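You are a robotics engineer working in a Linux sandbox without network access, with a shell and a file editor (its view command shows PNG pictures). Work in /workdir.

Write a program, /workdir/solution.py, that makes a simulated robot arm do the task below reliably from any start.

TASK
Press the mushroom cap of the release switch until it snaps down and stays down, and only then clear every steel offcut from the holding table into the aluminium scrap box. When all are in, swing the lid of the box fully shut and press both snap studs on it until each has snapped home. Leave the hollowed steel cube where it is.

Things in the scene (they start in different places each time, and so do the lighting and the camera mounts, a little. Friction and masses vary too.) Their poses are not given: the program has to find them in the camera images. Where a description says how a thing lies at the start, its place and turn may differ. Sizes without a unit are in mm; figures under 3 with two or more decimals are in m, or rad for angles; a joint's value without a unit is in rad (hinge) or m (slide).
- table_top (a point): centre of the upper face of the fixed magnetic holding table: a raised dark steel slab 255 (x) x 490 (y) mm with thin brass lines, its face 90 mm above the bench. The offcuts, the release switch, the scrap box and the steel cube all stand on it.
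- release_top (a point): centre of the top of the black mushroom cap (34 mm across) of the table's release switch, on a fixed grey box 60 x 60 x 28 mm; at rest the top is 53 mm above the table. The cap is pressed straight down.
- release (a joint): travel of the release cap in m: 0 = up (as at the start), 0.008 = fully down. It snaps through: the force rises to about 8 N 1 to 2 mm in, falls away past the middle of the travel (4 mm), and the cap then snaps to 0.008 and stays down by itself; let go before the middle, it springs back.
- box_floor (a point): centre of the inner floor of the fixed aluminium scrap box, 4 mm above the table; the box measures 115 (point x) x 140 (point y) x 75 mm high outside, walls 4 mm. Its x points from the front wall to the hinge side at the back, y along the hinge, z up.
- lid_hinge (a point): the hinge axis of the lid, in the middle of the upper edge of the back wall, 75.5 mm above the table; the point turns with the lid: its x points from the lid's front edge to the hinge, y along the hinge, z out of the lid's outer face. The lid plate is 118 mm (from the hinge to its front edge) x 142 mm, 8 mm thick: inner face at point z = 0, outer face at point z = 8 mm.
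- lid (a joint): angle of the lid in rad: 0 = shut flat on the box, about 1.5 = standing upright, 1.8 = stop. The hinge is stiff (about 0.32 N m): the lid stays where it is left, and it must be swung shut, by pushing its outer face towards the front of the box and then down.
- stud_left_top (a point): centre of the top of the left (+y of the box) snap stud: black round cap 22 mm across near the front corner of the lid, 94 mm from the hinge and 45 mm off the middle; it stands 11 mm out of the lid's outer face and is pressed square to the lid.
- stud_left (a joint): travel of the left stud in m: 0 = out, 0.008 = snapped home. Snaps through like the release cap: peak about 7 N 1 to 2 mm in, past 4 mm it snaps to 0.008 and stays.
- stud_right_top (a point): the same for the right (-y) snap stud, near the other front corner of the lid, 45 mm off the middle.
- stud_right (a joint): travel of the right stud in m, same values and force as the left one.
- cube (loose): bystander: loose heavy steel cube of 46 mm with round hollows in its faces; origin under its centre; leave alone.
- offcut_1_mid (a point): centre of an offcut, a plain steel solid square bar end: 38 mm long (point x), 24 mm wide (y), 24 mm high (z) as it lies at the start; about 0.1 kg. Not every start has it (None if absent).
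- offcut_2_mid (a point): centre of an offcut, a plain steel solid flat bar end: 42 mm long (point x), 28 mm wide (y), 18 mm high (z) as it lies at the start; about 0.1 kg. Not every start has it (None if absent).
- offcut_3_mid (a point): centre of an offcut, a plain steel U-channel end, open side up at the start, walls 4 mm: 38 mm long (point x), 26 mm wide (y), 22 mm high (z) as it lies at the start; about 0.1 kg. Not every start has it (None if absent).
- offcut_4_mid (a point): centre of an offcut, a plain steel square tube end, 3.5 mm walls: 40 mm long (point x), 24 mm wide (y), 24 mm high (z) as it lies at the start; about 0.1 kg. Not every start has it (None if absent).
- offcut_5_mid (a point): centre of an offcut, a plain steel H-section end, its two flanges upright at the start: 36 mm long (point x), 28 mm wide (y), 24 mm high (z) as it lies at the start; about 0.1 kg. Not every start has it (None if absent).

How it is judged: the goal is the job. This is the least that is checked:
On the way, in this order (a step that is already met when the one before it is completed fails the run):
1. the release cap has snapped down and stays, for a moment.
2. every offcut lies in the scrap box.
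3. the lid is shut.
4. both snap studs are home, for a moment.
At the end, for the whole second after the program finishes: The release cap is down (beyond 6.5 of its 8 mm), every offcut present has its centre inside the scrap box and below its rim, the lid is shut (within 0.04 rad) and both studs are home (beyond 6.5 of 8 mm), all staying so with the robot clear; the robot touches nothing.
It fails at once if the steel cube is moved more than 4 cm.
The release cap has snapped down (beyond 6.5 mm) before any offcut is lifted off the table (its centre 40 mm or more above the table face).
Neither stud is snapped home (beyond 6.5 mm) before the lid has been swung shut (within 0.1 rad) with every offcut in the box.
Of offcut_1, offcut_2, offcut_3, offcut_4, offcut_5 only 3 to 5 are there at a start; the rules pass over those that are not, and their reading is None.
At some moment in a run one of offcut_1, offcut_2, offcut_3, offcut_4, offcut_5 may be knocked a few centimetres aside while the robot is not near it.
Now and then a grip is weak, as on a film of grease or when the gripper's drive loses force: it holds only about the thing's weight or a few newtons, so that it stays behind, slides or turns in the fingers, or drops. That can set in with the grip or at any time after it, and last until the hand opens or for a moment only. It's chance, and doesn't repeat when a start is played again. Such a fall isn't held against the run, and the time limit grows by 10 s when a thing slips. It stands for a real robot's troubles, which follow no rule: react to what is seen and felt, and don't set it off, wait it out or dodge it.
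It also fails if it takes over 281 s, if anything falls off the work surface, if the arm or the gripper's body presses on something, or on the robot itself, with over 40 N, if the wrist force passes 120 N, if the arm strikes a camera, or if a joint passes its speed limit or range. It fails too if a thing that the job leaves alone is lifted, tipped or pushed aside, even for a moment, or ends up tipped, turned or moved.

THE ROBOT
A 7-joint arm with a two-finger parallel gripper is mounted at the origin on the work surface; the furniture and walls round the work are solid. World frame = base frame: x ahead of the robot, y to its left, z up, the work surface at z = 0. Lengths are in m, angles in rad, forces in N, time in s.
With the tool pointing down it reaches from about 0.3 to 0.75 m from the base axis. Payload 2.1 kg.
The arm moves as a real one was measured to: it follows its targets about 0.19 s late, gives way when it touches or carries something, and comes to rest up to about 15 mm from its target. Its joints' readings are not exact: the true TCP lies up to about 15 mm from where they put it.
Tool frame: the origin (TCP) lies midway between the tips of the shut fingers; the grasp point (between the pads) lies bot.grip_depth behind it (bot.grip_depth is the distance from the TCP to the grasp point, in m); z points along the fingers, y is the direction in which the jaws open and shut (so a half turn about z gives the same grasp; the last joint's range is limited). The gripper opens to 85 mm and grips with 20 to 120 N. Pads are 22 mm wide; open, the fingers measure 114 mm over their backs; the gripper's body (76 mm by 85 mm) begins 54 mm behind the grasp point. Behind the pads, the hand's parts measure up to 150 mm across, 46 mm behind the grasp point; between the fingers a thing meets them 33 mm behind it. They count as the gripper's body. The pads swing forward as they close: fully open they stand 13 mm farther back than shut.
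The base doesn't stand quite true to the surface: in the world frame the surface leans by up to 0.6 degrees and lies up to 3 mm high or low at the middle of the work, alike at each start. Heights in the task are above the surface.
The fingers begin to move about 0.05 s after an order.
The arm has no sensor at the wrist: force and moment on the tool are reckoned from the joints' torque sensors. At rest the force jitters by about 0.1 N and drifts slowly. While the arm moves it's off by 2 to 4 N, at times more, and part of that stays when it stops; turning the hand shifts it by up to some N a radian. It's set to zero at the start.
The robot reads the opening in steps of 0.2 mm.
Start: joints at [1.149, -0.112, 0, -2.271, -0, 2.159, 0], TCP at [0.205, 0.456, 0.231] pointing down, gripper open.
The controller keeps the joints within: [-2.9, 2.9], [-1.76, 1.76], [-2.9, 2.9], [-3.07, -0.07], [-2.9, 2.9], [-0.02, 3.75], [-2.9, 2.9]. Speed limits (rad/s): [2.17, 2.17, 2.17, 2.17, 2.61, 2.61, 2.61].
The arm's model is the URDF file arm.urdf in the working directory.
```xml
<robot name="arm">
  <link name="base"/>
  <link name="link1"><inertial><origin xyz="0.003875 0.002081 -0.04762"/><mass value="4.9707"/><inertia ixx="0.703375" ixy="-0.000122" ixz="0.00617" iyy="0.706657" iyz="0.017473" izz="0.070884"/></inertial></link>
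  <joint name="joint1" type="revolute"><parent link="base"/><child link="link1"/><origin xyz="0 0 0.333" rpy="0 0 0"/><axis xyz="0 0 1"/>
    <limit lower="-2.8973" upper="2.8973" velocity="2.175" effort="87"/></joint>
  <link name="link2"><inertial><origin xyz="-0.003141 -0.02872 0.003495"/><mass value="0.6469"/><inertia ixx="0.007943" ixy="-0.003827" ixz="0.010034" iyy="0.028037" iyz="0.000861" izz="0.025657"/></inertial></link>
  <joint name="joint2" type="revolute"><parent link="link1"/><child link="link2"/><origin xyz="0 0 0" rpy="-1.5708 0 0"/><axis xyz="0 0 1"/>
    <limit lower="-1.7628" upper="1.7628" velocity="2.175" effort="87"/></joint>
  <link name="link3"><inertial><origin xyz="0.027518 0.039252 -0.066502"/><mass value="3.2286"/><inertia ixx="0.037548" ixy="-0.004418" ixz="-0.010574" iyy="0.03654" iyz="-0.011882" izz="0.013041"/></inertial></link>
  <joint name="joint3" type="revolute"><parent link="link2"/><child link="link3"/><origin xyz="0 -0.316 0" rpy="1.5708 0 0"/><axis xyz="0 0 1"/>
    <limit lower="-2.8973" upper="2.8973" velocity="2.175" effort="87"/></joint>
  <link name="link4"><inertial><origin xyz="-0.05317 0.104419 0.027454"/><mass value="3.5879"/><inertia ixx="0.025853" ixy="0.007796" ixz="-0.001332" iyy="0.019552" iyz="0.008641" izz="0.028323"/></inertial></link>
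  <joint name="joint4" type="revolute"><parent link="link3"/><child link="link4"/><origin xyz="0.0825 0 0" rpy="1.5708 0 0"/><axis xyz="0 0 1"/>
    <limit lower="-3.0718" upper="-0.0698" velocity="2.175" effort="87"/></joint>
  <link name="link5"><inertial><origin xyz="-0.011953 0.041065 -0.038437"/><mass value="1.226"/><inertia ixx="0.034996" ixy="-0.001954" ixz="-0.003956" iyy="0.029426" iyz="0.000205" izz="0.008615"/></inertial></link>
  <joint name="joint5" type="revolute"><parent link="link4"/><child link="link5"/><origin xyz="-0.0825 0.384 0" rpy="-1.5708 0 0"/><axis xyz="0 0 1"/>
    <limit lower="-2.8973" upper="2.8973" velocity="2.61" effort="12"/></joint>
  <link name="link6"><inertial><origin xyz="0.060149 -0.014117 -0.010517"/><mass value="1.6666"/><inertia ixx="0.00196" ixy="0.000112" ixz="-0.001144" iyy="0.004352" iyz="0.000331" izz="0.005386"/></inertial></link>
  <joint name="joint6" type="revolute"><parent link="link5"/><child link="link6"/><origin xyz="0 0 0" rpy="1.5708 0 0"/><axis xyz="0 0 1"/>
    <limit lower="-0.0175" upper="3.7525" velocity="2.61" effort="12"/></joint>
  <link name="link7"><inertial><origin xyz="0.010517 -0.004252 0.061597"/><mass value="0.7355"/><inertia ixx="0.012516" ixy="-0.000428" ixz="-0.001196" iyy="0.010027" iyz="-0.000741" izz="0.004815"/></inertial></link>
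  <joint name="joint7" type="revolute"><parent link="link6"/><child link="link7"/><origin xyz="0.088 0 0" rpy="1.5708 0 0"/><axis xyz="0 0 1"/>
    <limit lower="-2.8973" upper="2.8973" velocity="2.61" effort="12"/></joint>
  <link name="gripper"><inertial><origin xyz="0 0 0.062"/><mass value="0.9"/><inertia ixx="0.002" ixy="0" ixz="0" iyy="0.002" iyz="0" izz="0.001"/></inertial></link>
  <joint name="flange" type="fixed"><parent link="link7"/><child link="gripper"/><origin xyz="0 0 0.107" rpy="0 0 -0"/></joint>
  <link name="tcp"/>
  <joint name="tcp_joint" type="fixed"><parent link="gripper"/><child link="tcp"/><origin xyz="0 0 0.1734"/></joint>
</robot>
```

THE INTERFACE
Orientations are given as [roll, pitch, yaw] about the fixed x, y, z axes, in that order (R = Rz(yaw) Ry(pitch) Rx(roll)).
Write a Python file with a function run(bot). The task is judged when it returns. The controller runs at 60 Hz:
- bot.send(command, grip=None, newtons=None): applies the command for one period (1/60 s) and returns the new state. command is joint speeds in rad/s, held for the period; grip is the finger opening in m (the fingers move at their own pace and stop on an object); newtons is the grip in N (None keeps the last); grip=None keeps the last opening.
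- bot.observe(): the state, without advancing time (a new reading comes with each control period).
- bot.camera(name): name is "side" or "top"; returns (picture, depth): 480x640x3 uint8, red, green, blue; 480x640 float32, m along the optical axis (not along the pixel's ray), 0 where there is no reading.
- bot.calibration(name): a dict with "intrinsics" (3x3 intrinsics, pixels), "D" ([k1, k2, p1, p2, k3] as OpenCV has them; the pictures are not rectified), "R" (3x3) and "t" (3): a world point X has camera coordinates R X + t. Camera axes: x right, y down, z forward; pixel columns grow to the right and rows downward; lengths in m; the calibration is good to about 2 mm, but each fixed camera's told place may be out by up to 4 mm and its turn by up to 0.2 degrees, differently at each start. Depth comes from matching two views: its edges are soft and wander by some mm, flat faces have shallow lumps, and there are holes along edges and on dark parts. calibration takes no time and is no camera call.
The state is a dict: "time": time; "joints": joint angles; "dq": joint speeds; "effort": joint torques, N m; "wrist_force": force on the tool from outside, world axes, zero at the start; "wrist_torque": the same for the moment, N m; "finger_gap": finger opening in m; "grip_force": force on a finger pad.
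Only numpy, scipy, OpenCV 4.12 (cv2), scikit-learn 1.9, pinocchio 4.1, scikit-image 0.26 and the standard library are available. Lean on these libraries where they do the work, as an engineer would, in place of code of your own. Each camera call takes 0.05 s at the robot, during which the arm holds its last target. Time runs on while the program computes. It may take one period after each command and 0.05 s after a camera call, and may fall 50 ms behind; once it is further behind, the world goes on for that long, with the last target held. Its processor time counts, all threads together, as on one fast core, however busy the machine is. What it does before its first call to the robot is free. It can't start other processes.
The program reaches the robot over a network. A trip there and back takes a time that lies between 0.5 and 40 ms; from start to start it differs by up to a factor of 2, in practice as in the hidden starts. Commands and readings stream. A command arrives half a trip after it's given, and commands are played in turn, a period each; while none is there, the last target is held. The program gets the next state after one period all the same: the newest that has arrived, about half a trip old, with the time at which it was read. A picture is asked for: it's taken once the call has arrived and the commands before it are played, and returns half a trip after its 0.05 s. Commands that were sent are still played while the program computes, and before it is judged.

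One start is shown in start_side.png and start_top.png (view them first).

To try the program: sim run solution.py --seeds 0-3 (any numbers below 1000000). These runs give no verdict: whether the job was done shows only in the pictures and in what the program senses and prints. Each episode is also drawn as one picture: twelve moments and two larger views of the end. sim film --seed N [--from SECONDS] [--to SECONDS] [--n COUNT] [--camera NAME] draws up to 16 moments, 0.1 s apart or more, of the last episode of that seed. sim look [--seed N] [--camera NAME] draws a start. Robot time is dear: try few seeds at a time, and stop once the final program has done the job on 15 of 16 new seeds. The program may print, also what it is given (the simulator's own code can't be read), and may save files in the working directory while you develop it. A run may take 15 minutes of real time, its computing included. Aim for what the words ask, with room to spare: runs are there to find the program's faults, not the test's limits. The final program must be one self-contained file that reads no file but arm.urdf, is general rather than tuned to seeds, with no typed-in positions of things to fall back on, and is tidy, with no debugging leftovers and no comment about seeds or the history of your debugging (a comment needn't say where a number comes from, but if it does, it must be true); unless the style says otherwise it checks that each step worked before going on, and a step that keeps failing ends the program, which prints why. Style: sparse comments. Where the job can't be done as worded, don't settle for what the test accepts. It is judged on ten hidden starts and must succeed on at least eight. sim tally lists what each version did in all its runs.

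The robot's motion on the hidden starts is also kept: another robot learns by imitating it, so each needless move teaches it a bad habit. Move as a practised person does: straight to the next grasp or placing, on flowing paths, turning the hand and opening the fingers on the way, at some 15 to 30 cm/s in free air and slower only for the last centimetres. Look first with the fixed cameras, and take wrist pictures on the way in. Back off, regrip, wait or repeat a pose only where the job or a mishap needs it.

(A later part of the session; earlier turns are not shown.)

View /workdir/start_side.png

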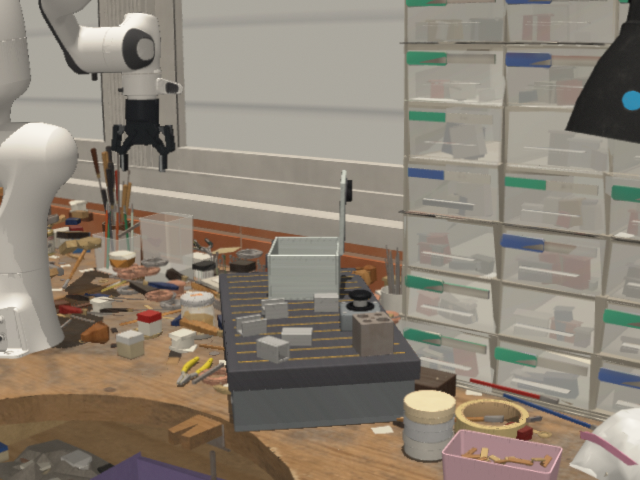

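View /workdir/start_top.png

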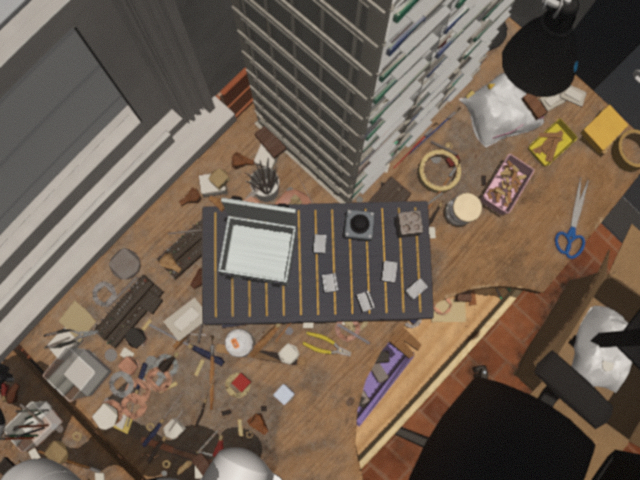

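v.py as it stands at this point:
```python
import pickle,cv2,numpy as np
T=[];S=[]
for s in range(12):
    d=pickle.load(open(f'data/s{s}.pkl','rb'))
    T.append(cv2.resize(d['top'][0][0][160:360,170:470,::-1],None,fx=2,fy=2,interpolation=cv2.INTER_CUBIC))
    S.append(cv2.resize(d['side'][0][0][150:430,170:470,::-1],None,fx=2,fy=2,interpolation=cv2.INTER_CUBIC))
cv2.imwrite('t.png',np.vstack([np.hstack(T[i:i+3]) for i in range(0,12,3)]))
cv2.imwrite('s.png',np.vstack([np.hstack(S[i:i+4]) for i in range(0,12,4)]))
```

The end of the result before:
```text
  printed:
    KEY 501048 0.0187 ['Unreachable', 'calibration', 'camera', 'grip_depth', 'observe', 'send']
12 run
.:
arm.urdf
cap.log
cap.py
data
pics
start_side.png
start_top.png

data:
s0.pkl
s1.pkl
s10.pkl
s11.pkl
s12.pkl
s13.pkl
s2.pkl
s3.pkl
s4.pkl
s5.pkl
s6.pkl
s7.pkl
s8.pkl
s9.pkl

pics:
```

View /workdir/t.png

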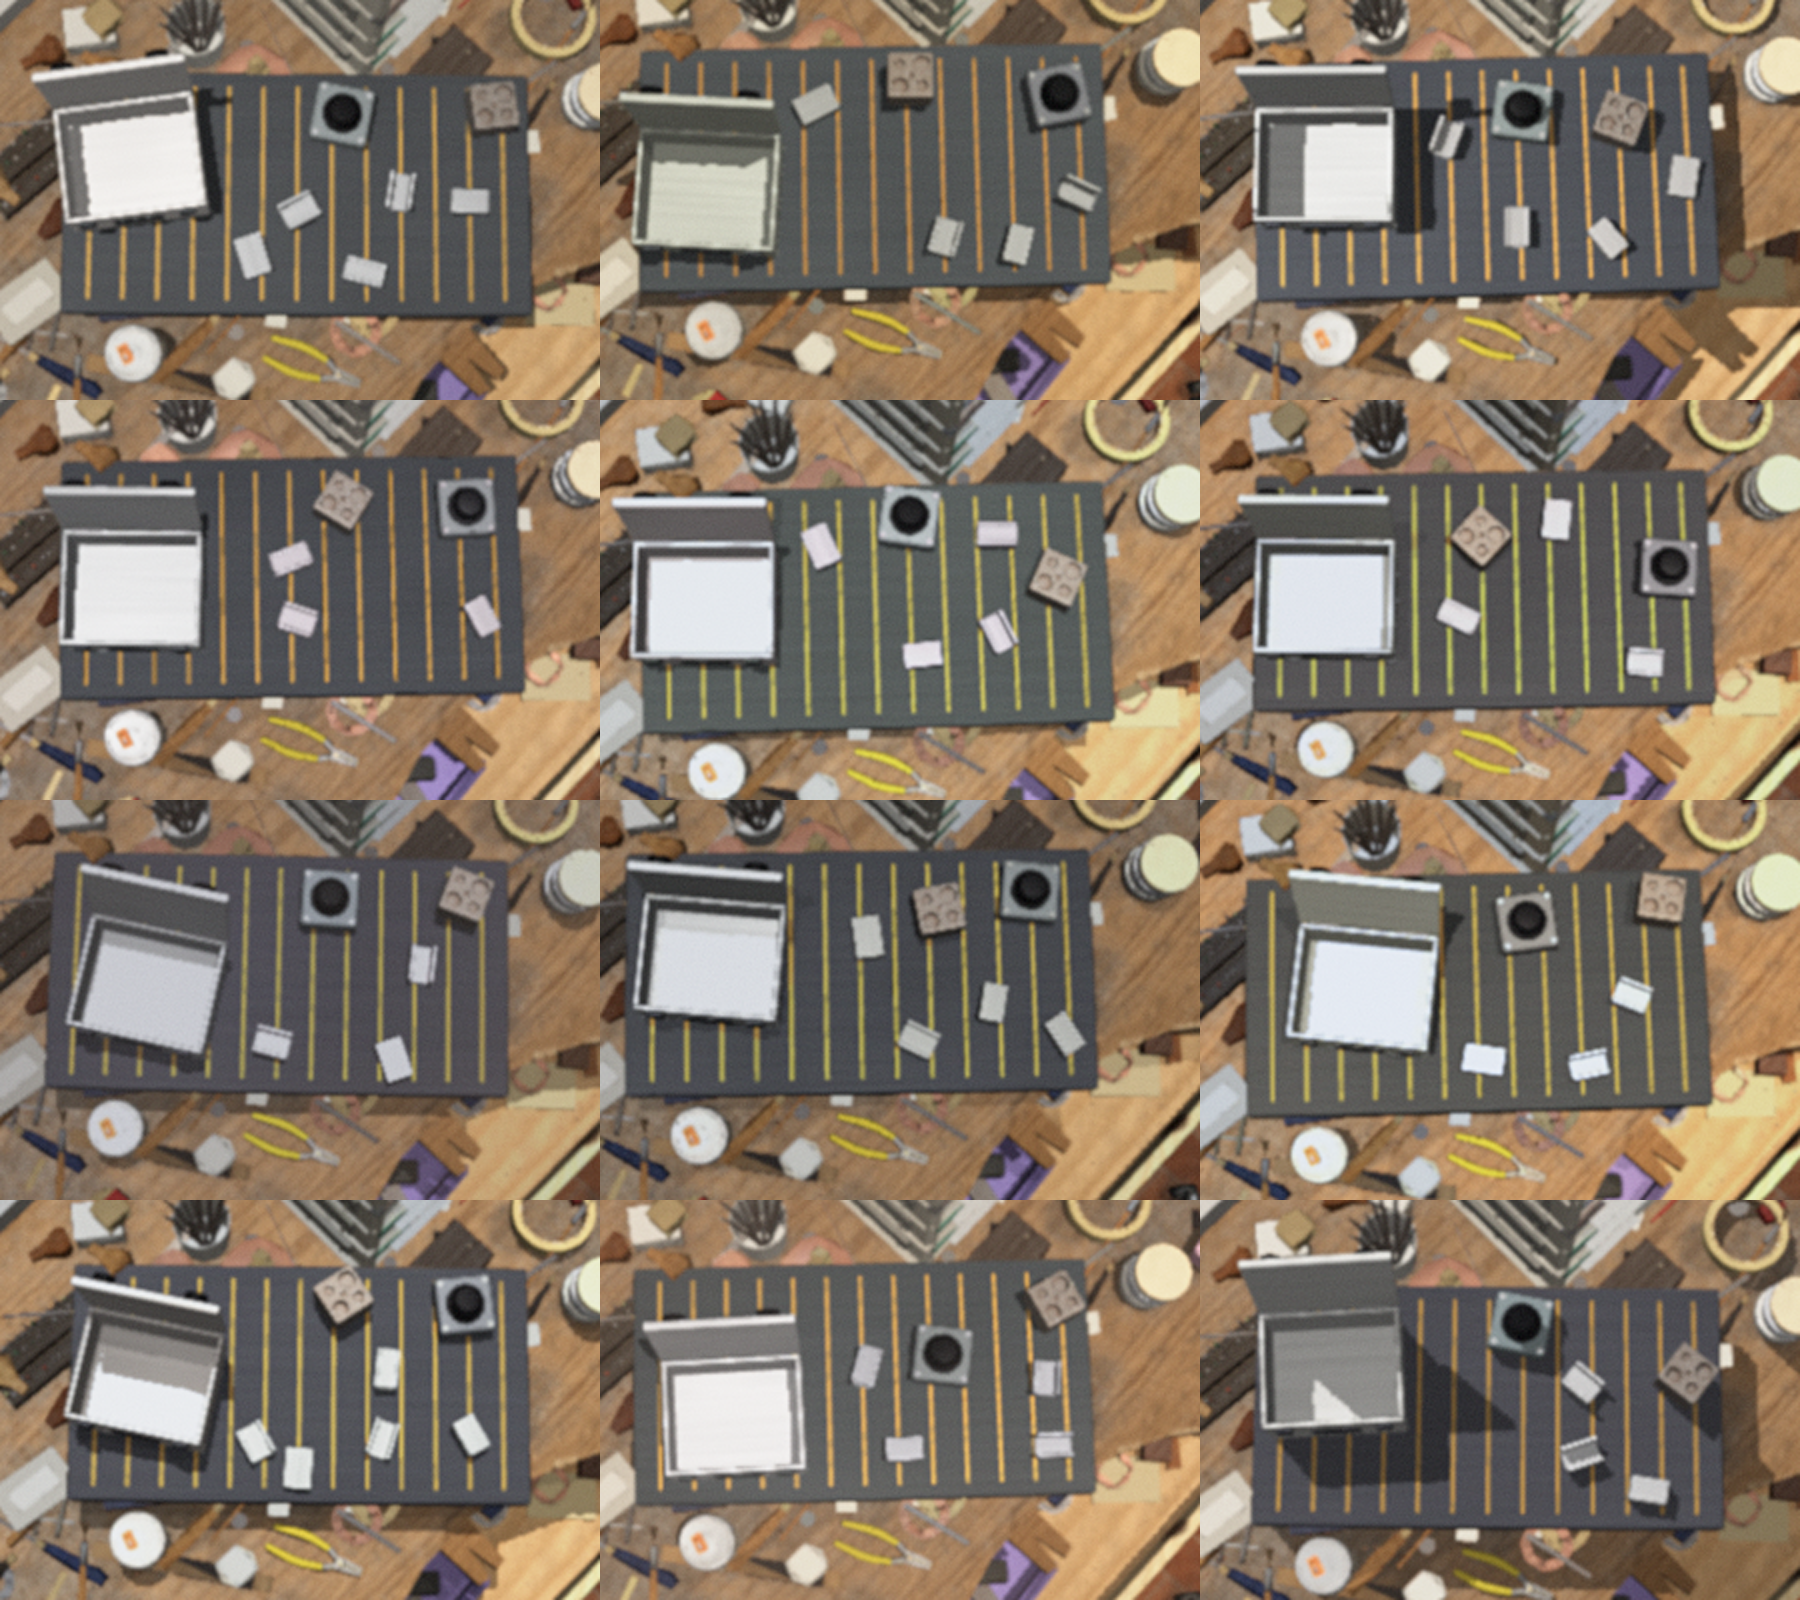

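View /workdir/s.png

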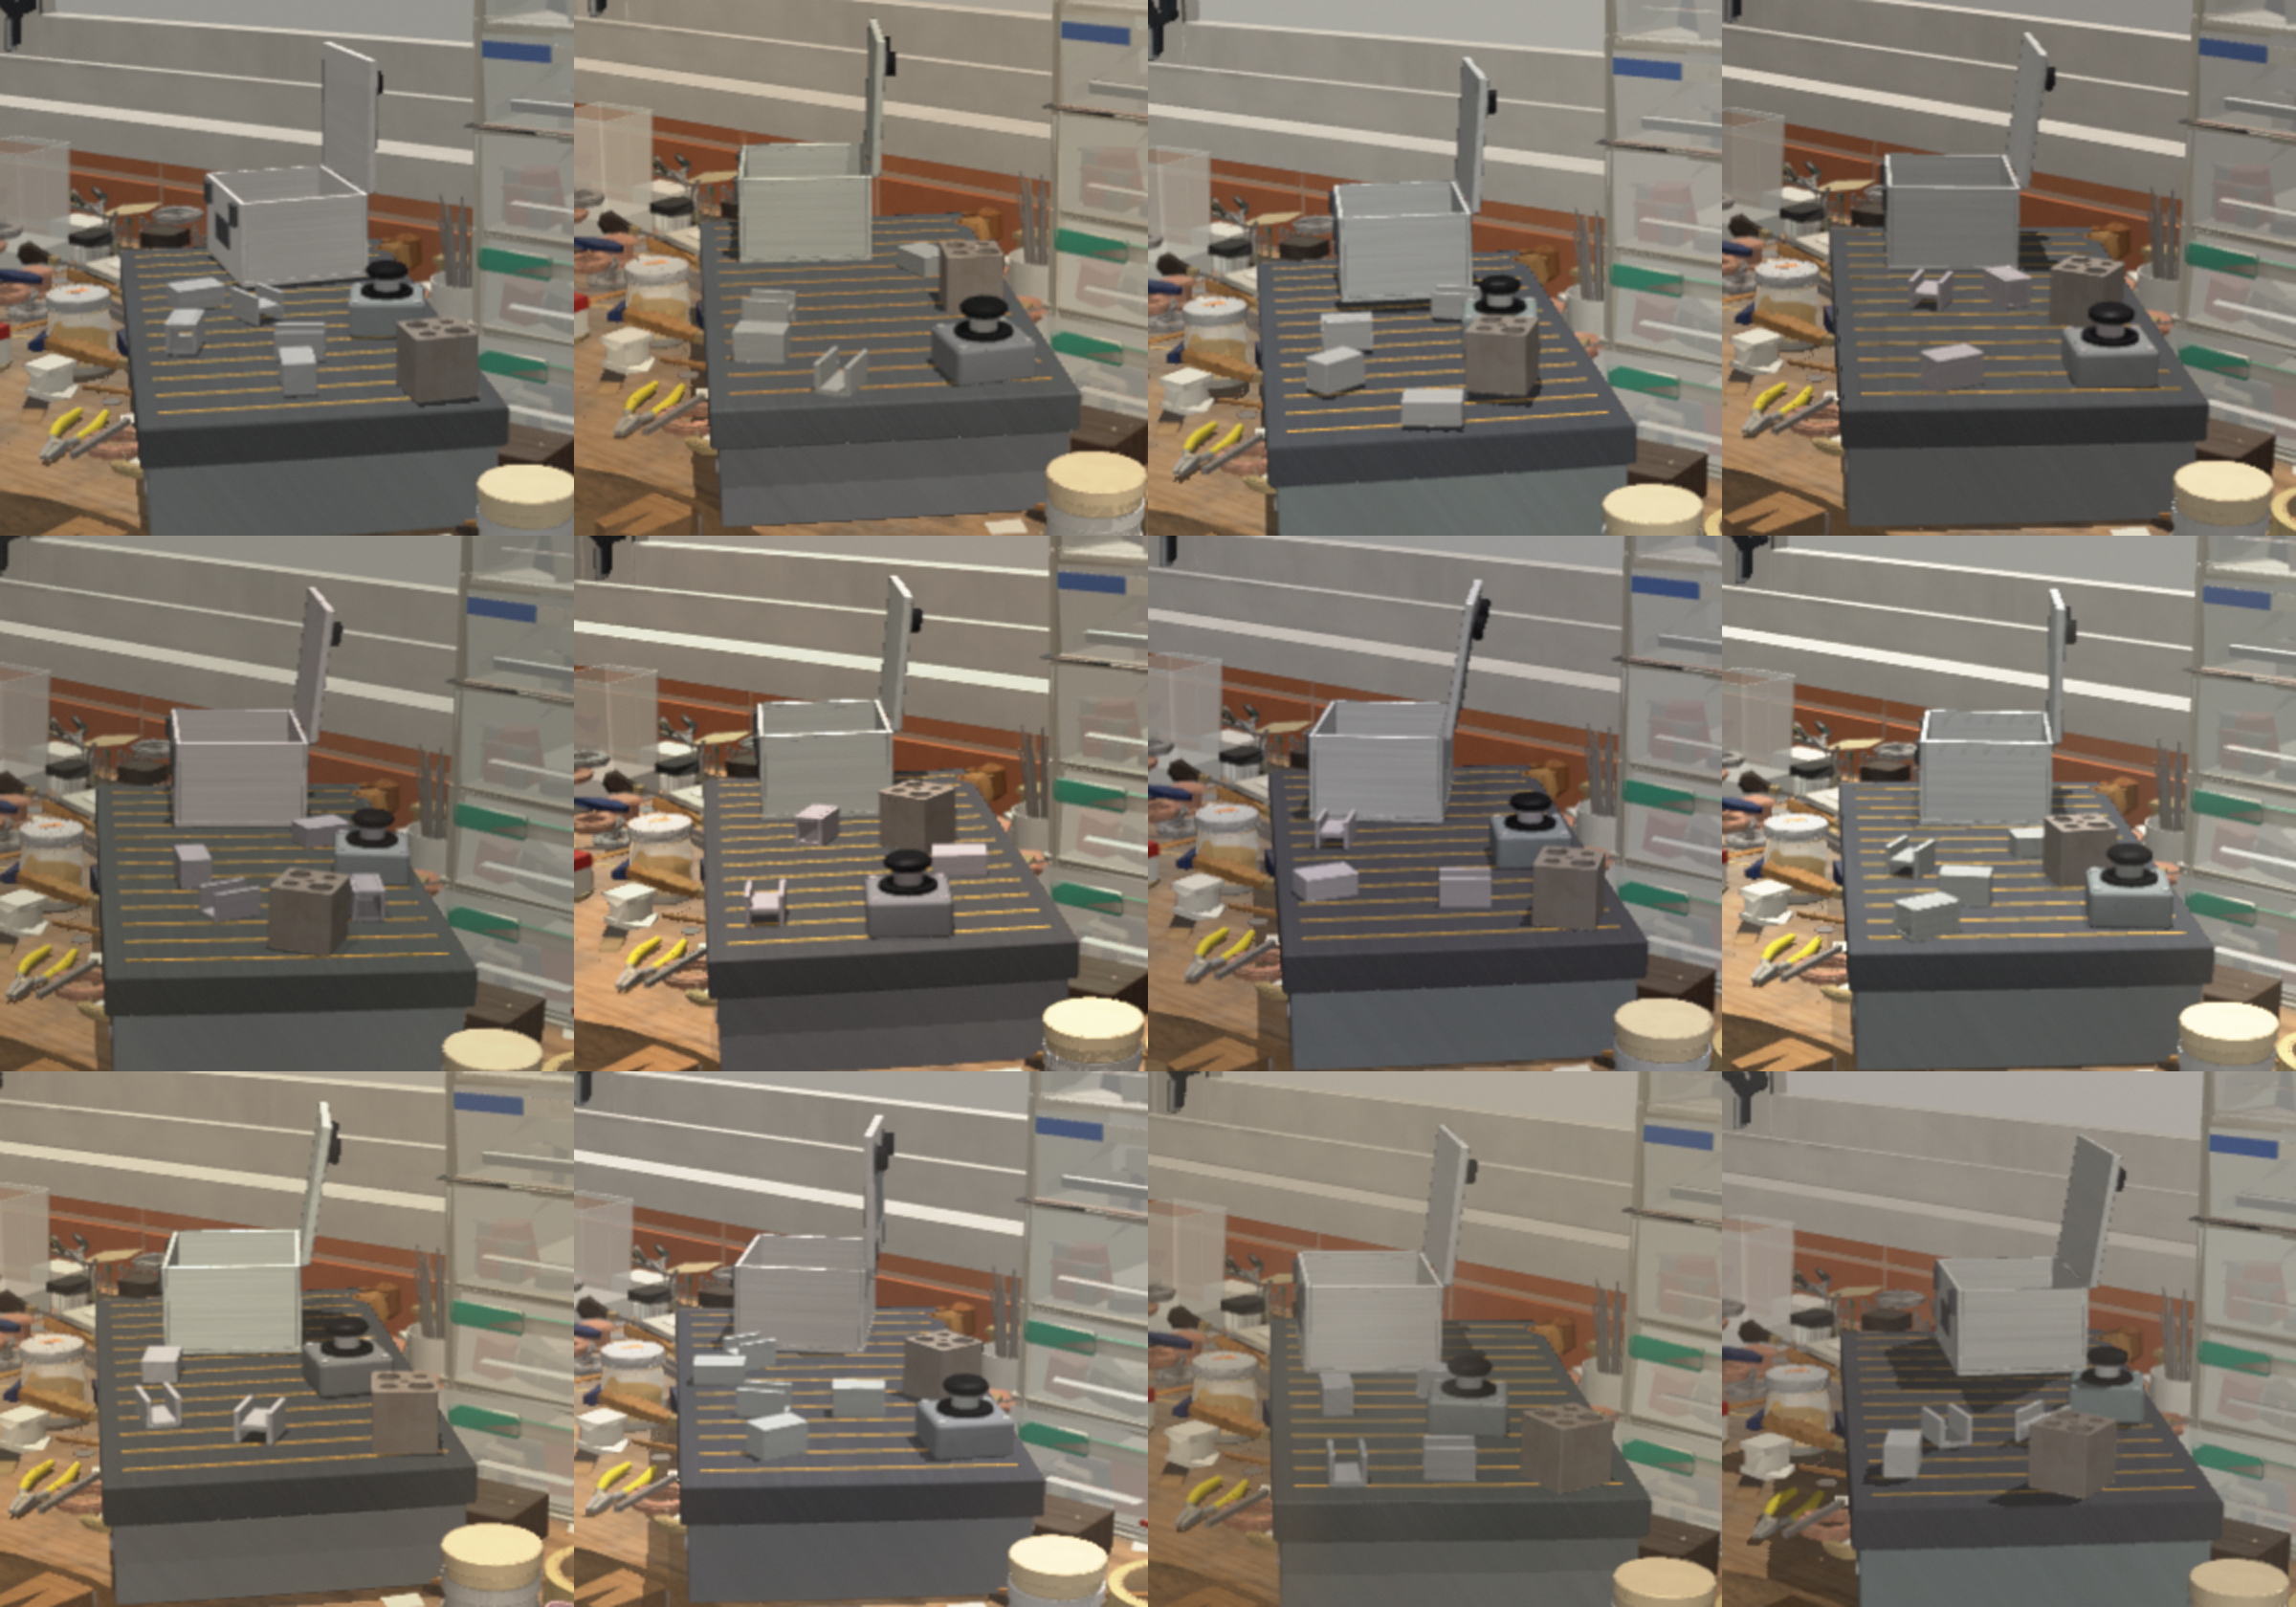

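```bash
cd /workdir; cat > v2.py <<'E'
import pickle,cv2,numpy as np
import matplotlib
E
python3 v2.py; cat > v2.py <<'E'
import pickle,cv2,numpy as np
def cloud(dep,c):
    u,v=np.meshgrid(np.arange(640.),np.arange(480.))
    n=cv2.undistortPointsIter(np.stack([u,v],-1).reshape(-1,1,2),c['intrinsics'],c['D'],None,None,(3,30,1e-9)).reshape(480,640,2)
    P=np.dstack([n,np.ones((480,640))])*dep[...,None]
    return (P-c['t'])@c['R']
def col(z,lo,hi,ok):
    im=cv2.applyColorMap(np.clip((z-lo)/(hi-lo)*255,0,255).astype(np.uint8),cv2.COLORMAP_TURBO); im[~ok]=0; return im
if __name__=='__main__':
    rows=[]
    for s in (0,2,11):
        d=pickle.load(open(f'data/s{s}.pkl','rb'))
        r=[]
        for k in (0,1):
            dep=d['top'][k][1];P=cloud(dep,d['top_cal'])
            r.append(cv2.resize(col(P[...,2],.07,.17,dep>0)[160:360,170:470],None,fx=2.2,fy=2.2,interpolation=0))
        dep=d['side'][0][1];P=cloud(dep,d['side_cal'])
        r.append(cv2.resize(col(P[...,2],.07,.17,dep>0)[200:400,170:470],None,fx=2.2,fy=2.2,interpolation=0))
        rows.append(np.hstack(r))
        for n in ('top','side'): c=d[n+'_cal']; print(n,-c['R'].T@c['t'])
    cv2.imwrite('t.png',np.vstack(rows))
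    d=pickle.load(open(f'data/s0.pkl','rb'))
    H=np.full((300,400),-1.)
    for n in ('top','side'):
        dep=d[n][0][1];P=cloud(dep,d[n+'_cal'])[dep>0]
        i=((1.1-P[:,0])/.004).astype(int);j=((.8-P[:,1])/.004).astype(int);ok=(i>=0)&(i<300)&(j>=0)&(j<400)&(P[:,2]<.9)
        np.maximum.at(H,(i[ok],j[ok]),P[ok,2])
    im=cv2.resize(col(H,0,.6,H>-.5),None,fx=3,fy=3,interpolation=0)
    for x in np.arange(0,1.1,.1): cv2.putText(im,'%.1f'%x,(0,int((1.1-x)*750)),0,.5,(255,255,255)); cv2.line(im,(0,int((1.1-x)*750)),(1200,int((1.1-x)*750)),(120,120,120))
    for y in np.arange(-.7,.8,.1): cv2.putText(im,'%.1f'%y,(int((.8-y)*750),15),0,.5,(255,255,255)); cv2.line(im,(int((.8-y)*750),0),(int((.8-y)*750),900),(120,120,120))
    cv2.imwrite('s.png',im)
E
python3 v2.py
```

View /workdir/t.png

View /workdir/s.png

```text
top [ 0.26832853 -0.14935541  1.50511164]
side [ 0.32463315 -1.45485241  0.47312197]
top [ 0.25498545 -0.16730524  1.52883629]
side [ 0.34660204 -1.45588991  0.49092379]
top [ 0.24818503 -0.16320993  1.49927043]
side [ 0.32917423 -1.45734445  0.47601713]
Traceback (most recent call last):
  File "/workdir/v2.py", line 2, in <module>
    import matplotlib
ModuleNotFoundError: No module named 'matplotlib'
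```

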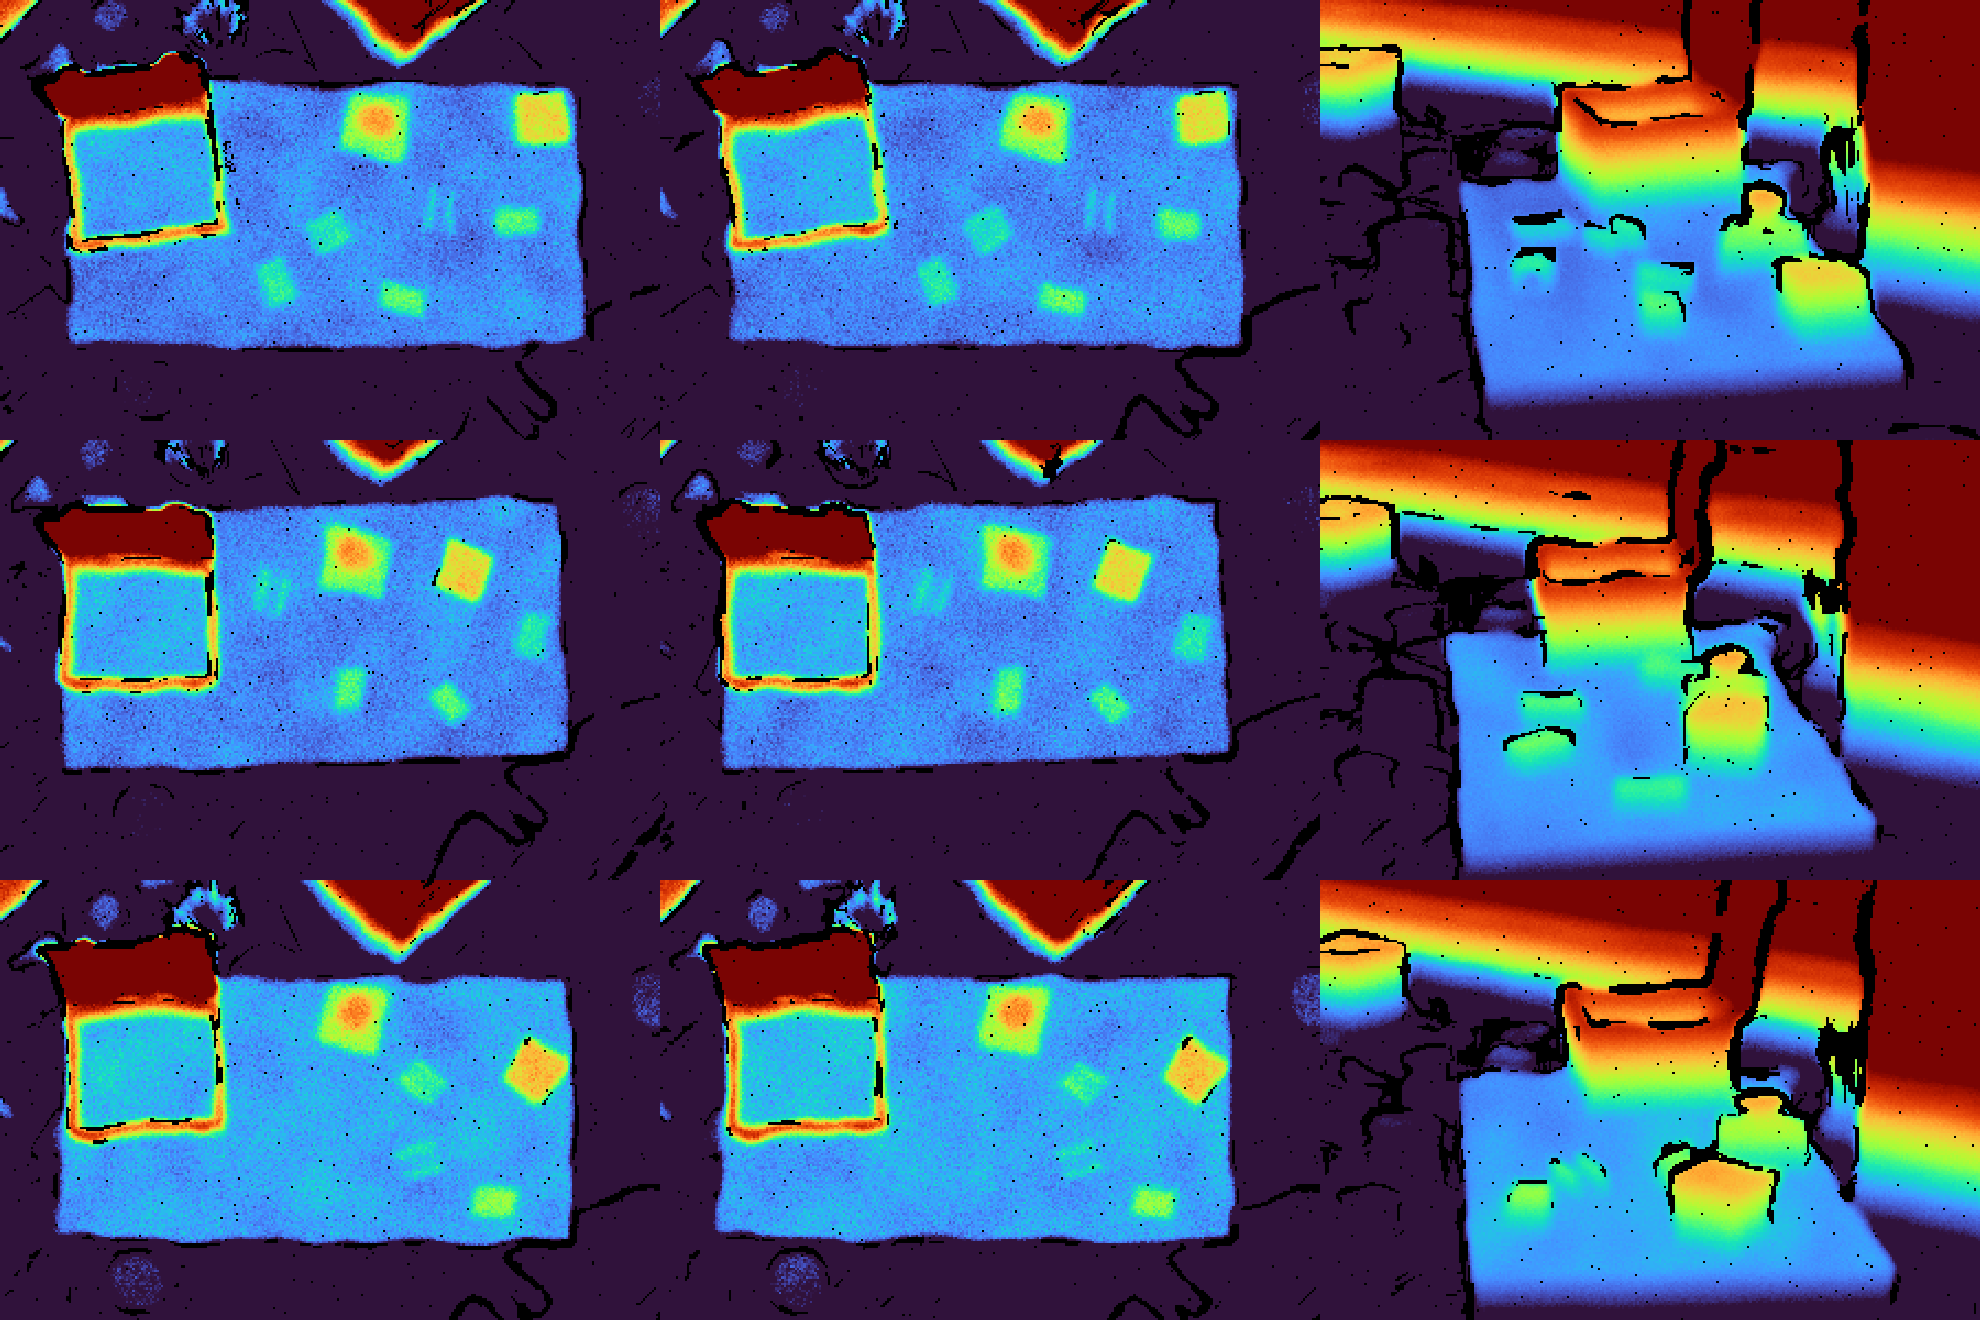

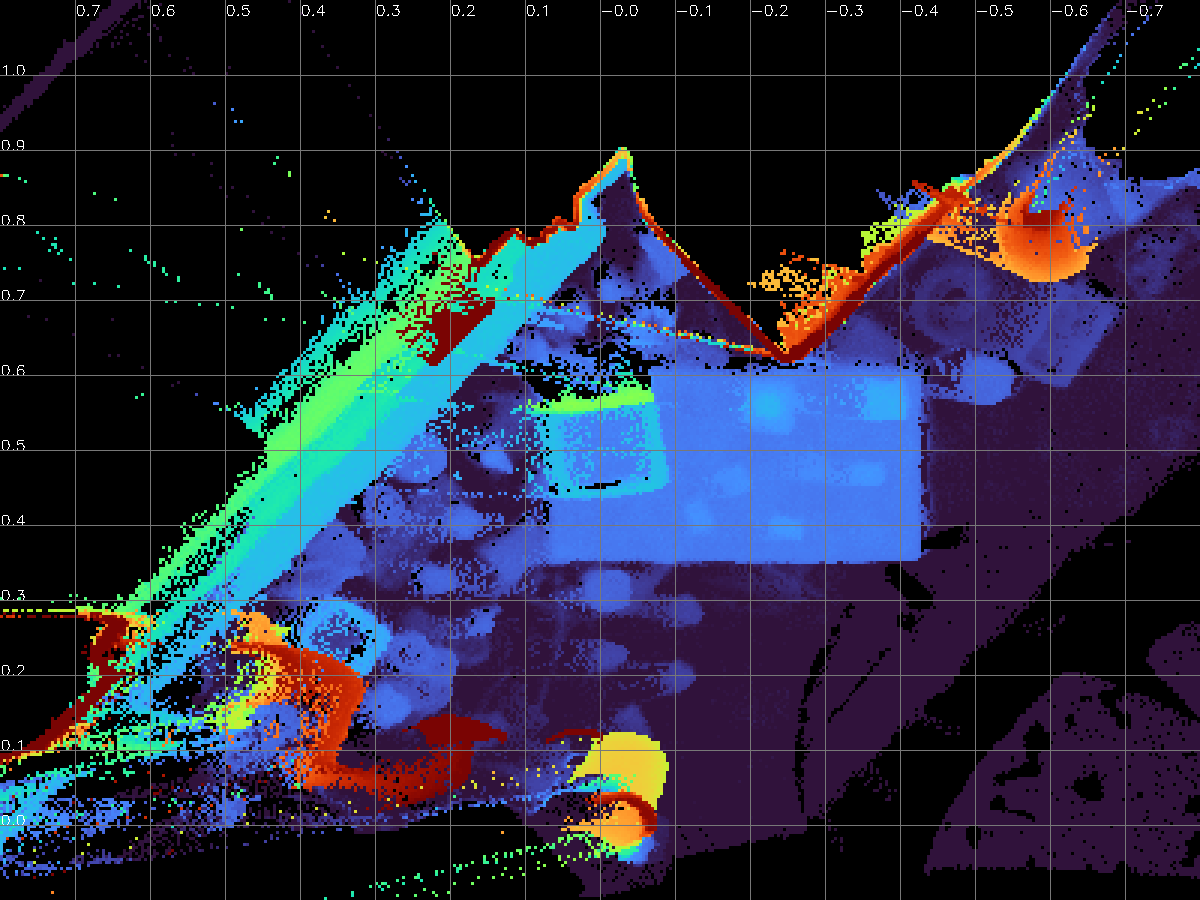

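```bash
cd /workdir; cat > exp1.py <<'E'
import numpy as np, pickle, pinocchio as pin
from scipy.spatial.transform import Rotation as Ro
M=pin.buildModelFromUrdf('arm.urdf');D=M.createData();F=M.getFrameId('tcp')
def fk(q):
    pin.framesForwardKinematics(M,D,q);T=D.oMf[F];return T.translation.copy(),T.rotation.copy()
def ik(p,R,q):
    q=q.copy()
    for _ in range(100):
        a,B=fk(q);e=np.r_[p-a,pin.log3(R@B.T)]
        J=pin.computeFrameJacobian(M,D,q,F,pin.LOCAL_WORLD_ALIGNED);Ji=np.linalg.pinv(J)
        n=np.zeros(7);n[2]=-q[2]
        q+=.3*(Ji@e+n-Ji@J@n)
    return q
def ori(yaw,t=0): return Ro.from_euler('y',-t).as_matrix()@Ro.from_euler('xyz',[np.pi,0,yaw]).as_matrix()
def run(bot):
    d={n+'_cal':bot.calibration(n) for n in('top','side')};d['shots']=[];log=[]
    s=bot.observe();qt=s['joints'].copy()
    def shot(): d['shots'].append((bot.observe(),bot.camera('top'),bot.camera('side')))
    shot()
    for p,yaw,t,g,T in [((.40,.0,.33),0,0,0,3),((.48,-.25,.2),0,.25,0,2.5),((.45,-.35,.19),0,0,0,1.5),((.42,-.2,.18),-1.5,0,.055,2),((.42,-.2,.16),-1.5,0,.055,1.5),((.46,-.3,.18),.8,0,.055,2.5)]:
        q1=ik(np.array(p),ori(yaw,t),qt);q0=qt.copy();N=int(T*60)
        for i in range(N+50):
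            u=min(1,(i+1)/N);u=u**3*(10-15*u+6*u*u);qn=q0+(q1-q0)*u
            s=bot.send((qn-qt)*60,grip=g);qt=qn;log.append((qt,s))
        shot()
        print(np.round((fk(s['joints'])[0]-p)*1e3,1),np.round((s['joints']-qt)*1e3,1),s['wrist_force'].round(1),s['finger_gap'],s['grip_force'])
    d['log']=log
    k=int(d['shots'][0][1][0].astype(np.int64).sum())%1000000
    pickle.dump(d,open(f'data/e_{k}.pkl','wb'));print('KEY',k)
E
sim run exp1.py --seeds 0-2 | tee cap.log;python3 - <<'E'
import re,os,pickle,cv2,numpy as np
from exp1 import fk
t=open('cap.log').read()
for s,k in re.findall(r'seed (\d+):.*?KEY (\d+)',t,re.S): os.rename(f'data/e_{k}.pkl',f'data/e{s}.pkl')
rows=[]
for s in range(3):
  d=pickle.load(open(f'data/e{s}.pkl','rb'))
  for n,k in(('side',2),('top',1)):
    if n=='top' and s: continue
    c=d[n+'_cal'];r=[]
    for sh in [d['shots'][i] for i in (0,1,2,3,4,6)]:
        p,R=fk(sh[0]['joints']);P=np.array([p,p-R[:,2]*.1,p-R[:,2]*.1734])
        uv=cv2.projectPoints(P,cv2.Rodrigues(c['R'])[0],c['t'],c['intrinsics'],c['D'])[0][:,0]
        z=2.5 if n=='side' else 1.8
        A=np.array([[z,0,165-z*uv[1,0]],[0,z,280-z*uv[1,1]]])
        im=cv2.warpAffine(sh[k][0][...,::-1],A,(330,480),flags=cv2.INTER_CUBIC)
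        for a in uv: cv2.circle(im,tuple(int(x) for x in A@np.r_[a,1]),2,(0,0,255),-1)
        r.append(im)
    rows.append(np.hstack(r))
cv2.imwrite('t.png',np.vstack(rows))
E
ls pics
```

View /workdir/t.png

```text
seed 0: ran (20.02 s)
  peaks (forces smoothed over 0.04 s; joint_speed as a share of its limit): {'wrist_N': 0.68, 'joint_speed': 0.69}
  printed:
    [ 6.9  0.5 -3.1] [ 11.3  22.3 -11.4   9.9   0.   13.6  -0. ] [ 4.7 -4.  -0.8] 0.0 0.0
    [-3.3  0.4 -0.8] [ 11.   -0.2 -11.3   4.  -25.5 -18.2  29.2] [ 3.8 -3.3  1.1] 0.0 0.0
    [ 0.1  3.6 -2.7] [ 11.2 -10.8 -10.7 -25.3  16.9  27.2   2.9] [ 3.7 -4.7  0.1] 0.0 0.0
    [ 1.3 -0.7 -4. ] [ -8.5  25.2   3.   22.   16.8 -18.5 -24.1] [  0.7 -11.   -0.8] 0.055080000000000004 0.0
    [-2.   0.7  0.7] [ -8.5   2.    3.    8.3  16.9 -20.9 -24.1] [ -0.2 -11.3  -0.2] 0.055080000000000004 0.0
    [ 0.8  5.4 -2.5] [  3.4 -10.8   1.9 -24.8  13.   26.7  15.4] [1.8 0.1 0.1] 0.055080000000000004 0.0
    KEY 932000
seed 1: ran (20.02 s)
  peaks (forces smoothed over 0.04 s; joint_speed as a share of its limit): {'wrist_N': 0.68, 'joint_speed': 0.69}
  printed:
    [ 6.9  0.6 -3.1] [ 11.3  22.3 -11.3   9.9   0.   13.5  -0. ] [-3.9  1.2  0.1] 0.0 0.0
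    [-3.3  0.4 -0.8] [ 11.   -0.2 -11.2   4.1 -25.5 -18.3  29.2] [-3.6  1.  -0.3] 0.0 0.0
    [ 0.1  3.6 -2.7] [ 11.3 -10.8 -10.7 -25.3  16.8  27.1   2.9] [-4.   0.2  0.2] 0.0 0.0
    [ 1.3 -0.7 -4. ] [ -8.5  25.2   3.   22.   16.8 -18.6 -24.1] [-5.1  4.5  0.9] 0.055080000000000004 0.0
    [-2.   0.7  0.7] [ -8.5   2.    3.    8.3  16.8 -20.9 -24.1] [-5.9  5.7  0.1] 0.055080000000000004 0.0
    [ 0.8  5.4 -2.5] [  3.4 -10.8   2.  -24.7  13.   26.7  15.4] [-1.4  0.4  0.4] 0.055080000000000004 0.0
    KEY 802249
seed 2: ran (20.02 s)
  peaks (forces smoothed over 0.04 s; joint_speed as a share of its limit): {'wrist_N': 0.67, 'joint_speed': 0.69}
  printed:
    [ 6.9  0.5 -3.1] [ 11.3  22.3 -11.3   9.9   0.   13.5   0. ] [-0.3 -1.8  0.4] 0.0 0.0
    [-3.3  0.3 -0.8] [ 11.   -0.2 -11.3   4.1 -25.5 -18.3  29.2] [-1.9 -1.1 -0.2] 0.0 0.0
    [ 0.1  3.6 -2.7] [ 11.2 -10.8 -10.7 -25.3  16.9  27.1   2.9] [-1.8 -1.4 -0. ] 0.0 0.0
    [ 1.3 -0.7 -4. ] [ -8.5  25.2   3.   22.   16.9 -18.6 -24.1] [-1.7 -0.5 -0.3] 0.055080000000000004 0.0
    [-2.   0.7  0.7] [ -8.5   2.    3.    8.3  16.9 -20.9 -24.1] [-2.   0.7 -0. ] 0.055080000000000004 0.0
    [ 0.8  5.4 -2.5] [  3.4 -10.8   2.  -24.8  13.   26.7  15.4] [-0.5 -0.4  0.4] 0.055080000000000004 0.0
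    KEY 575290
seed 0 drawn, picture: /workdir/pics/film_17_0.png
seed 1 drawn, picture: /workdir/pics/film_17_1.png
seed 2 drawn, picture: /workdir/pics/film_17_2.png
3 run
film_17_0.png
film_17_1.png
film_17_2.png
```

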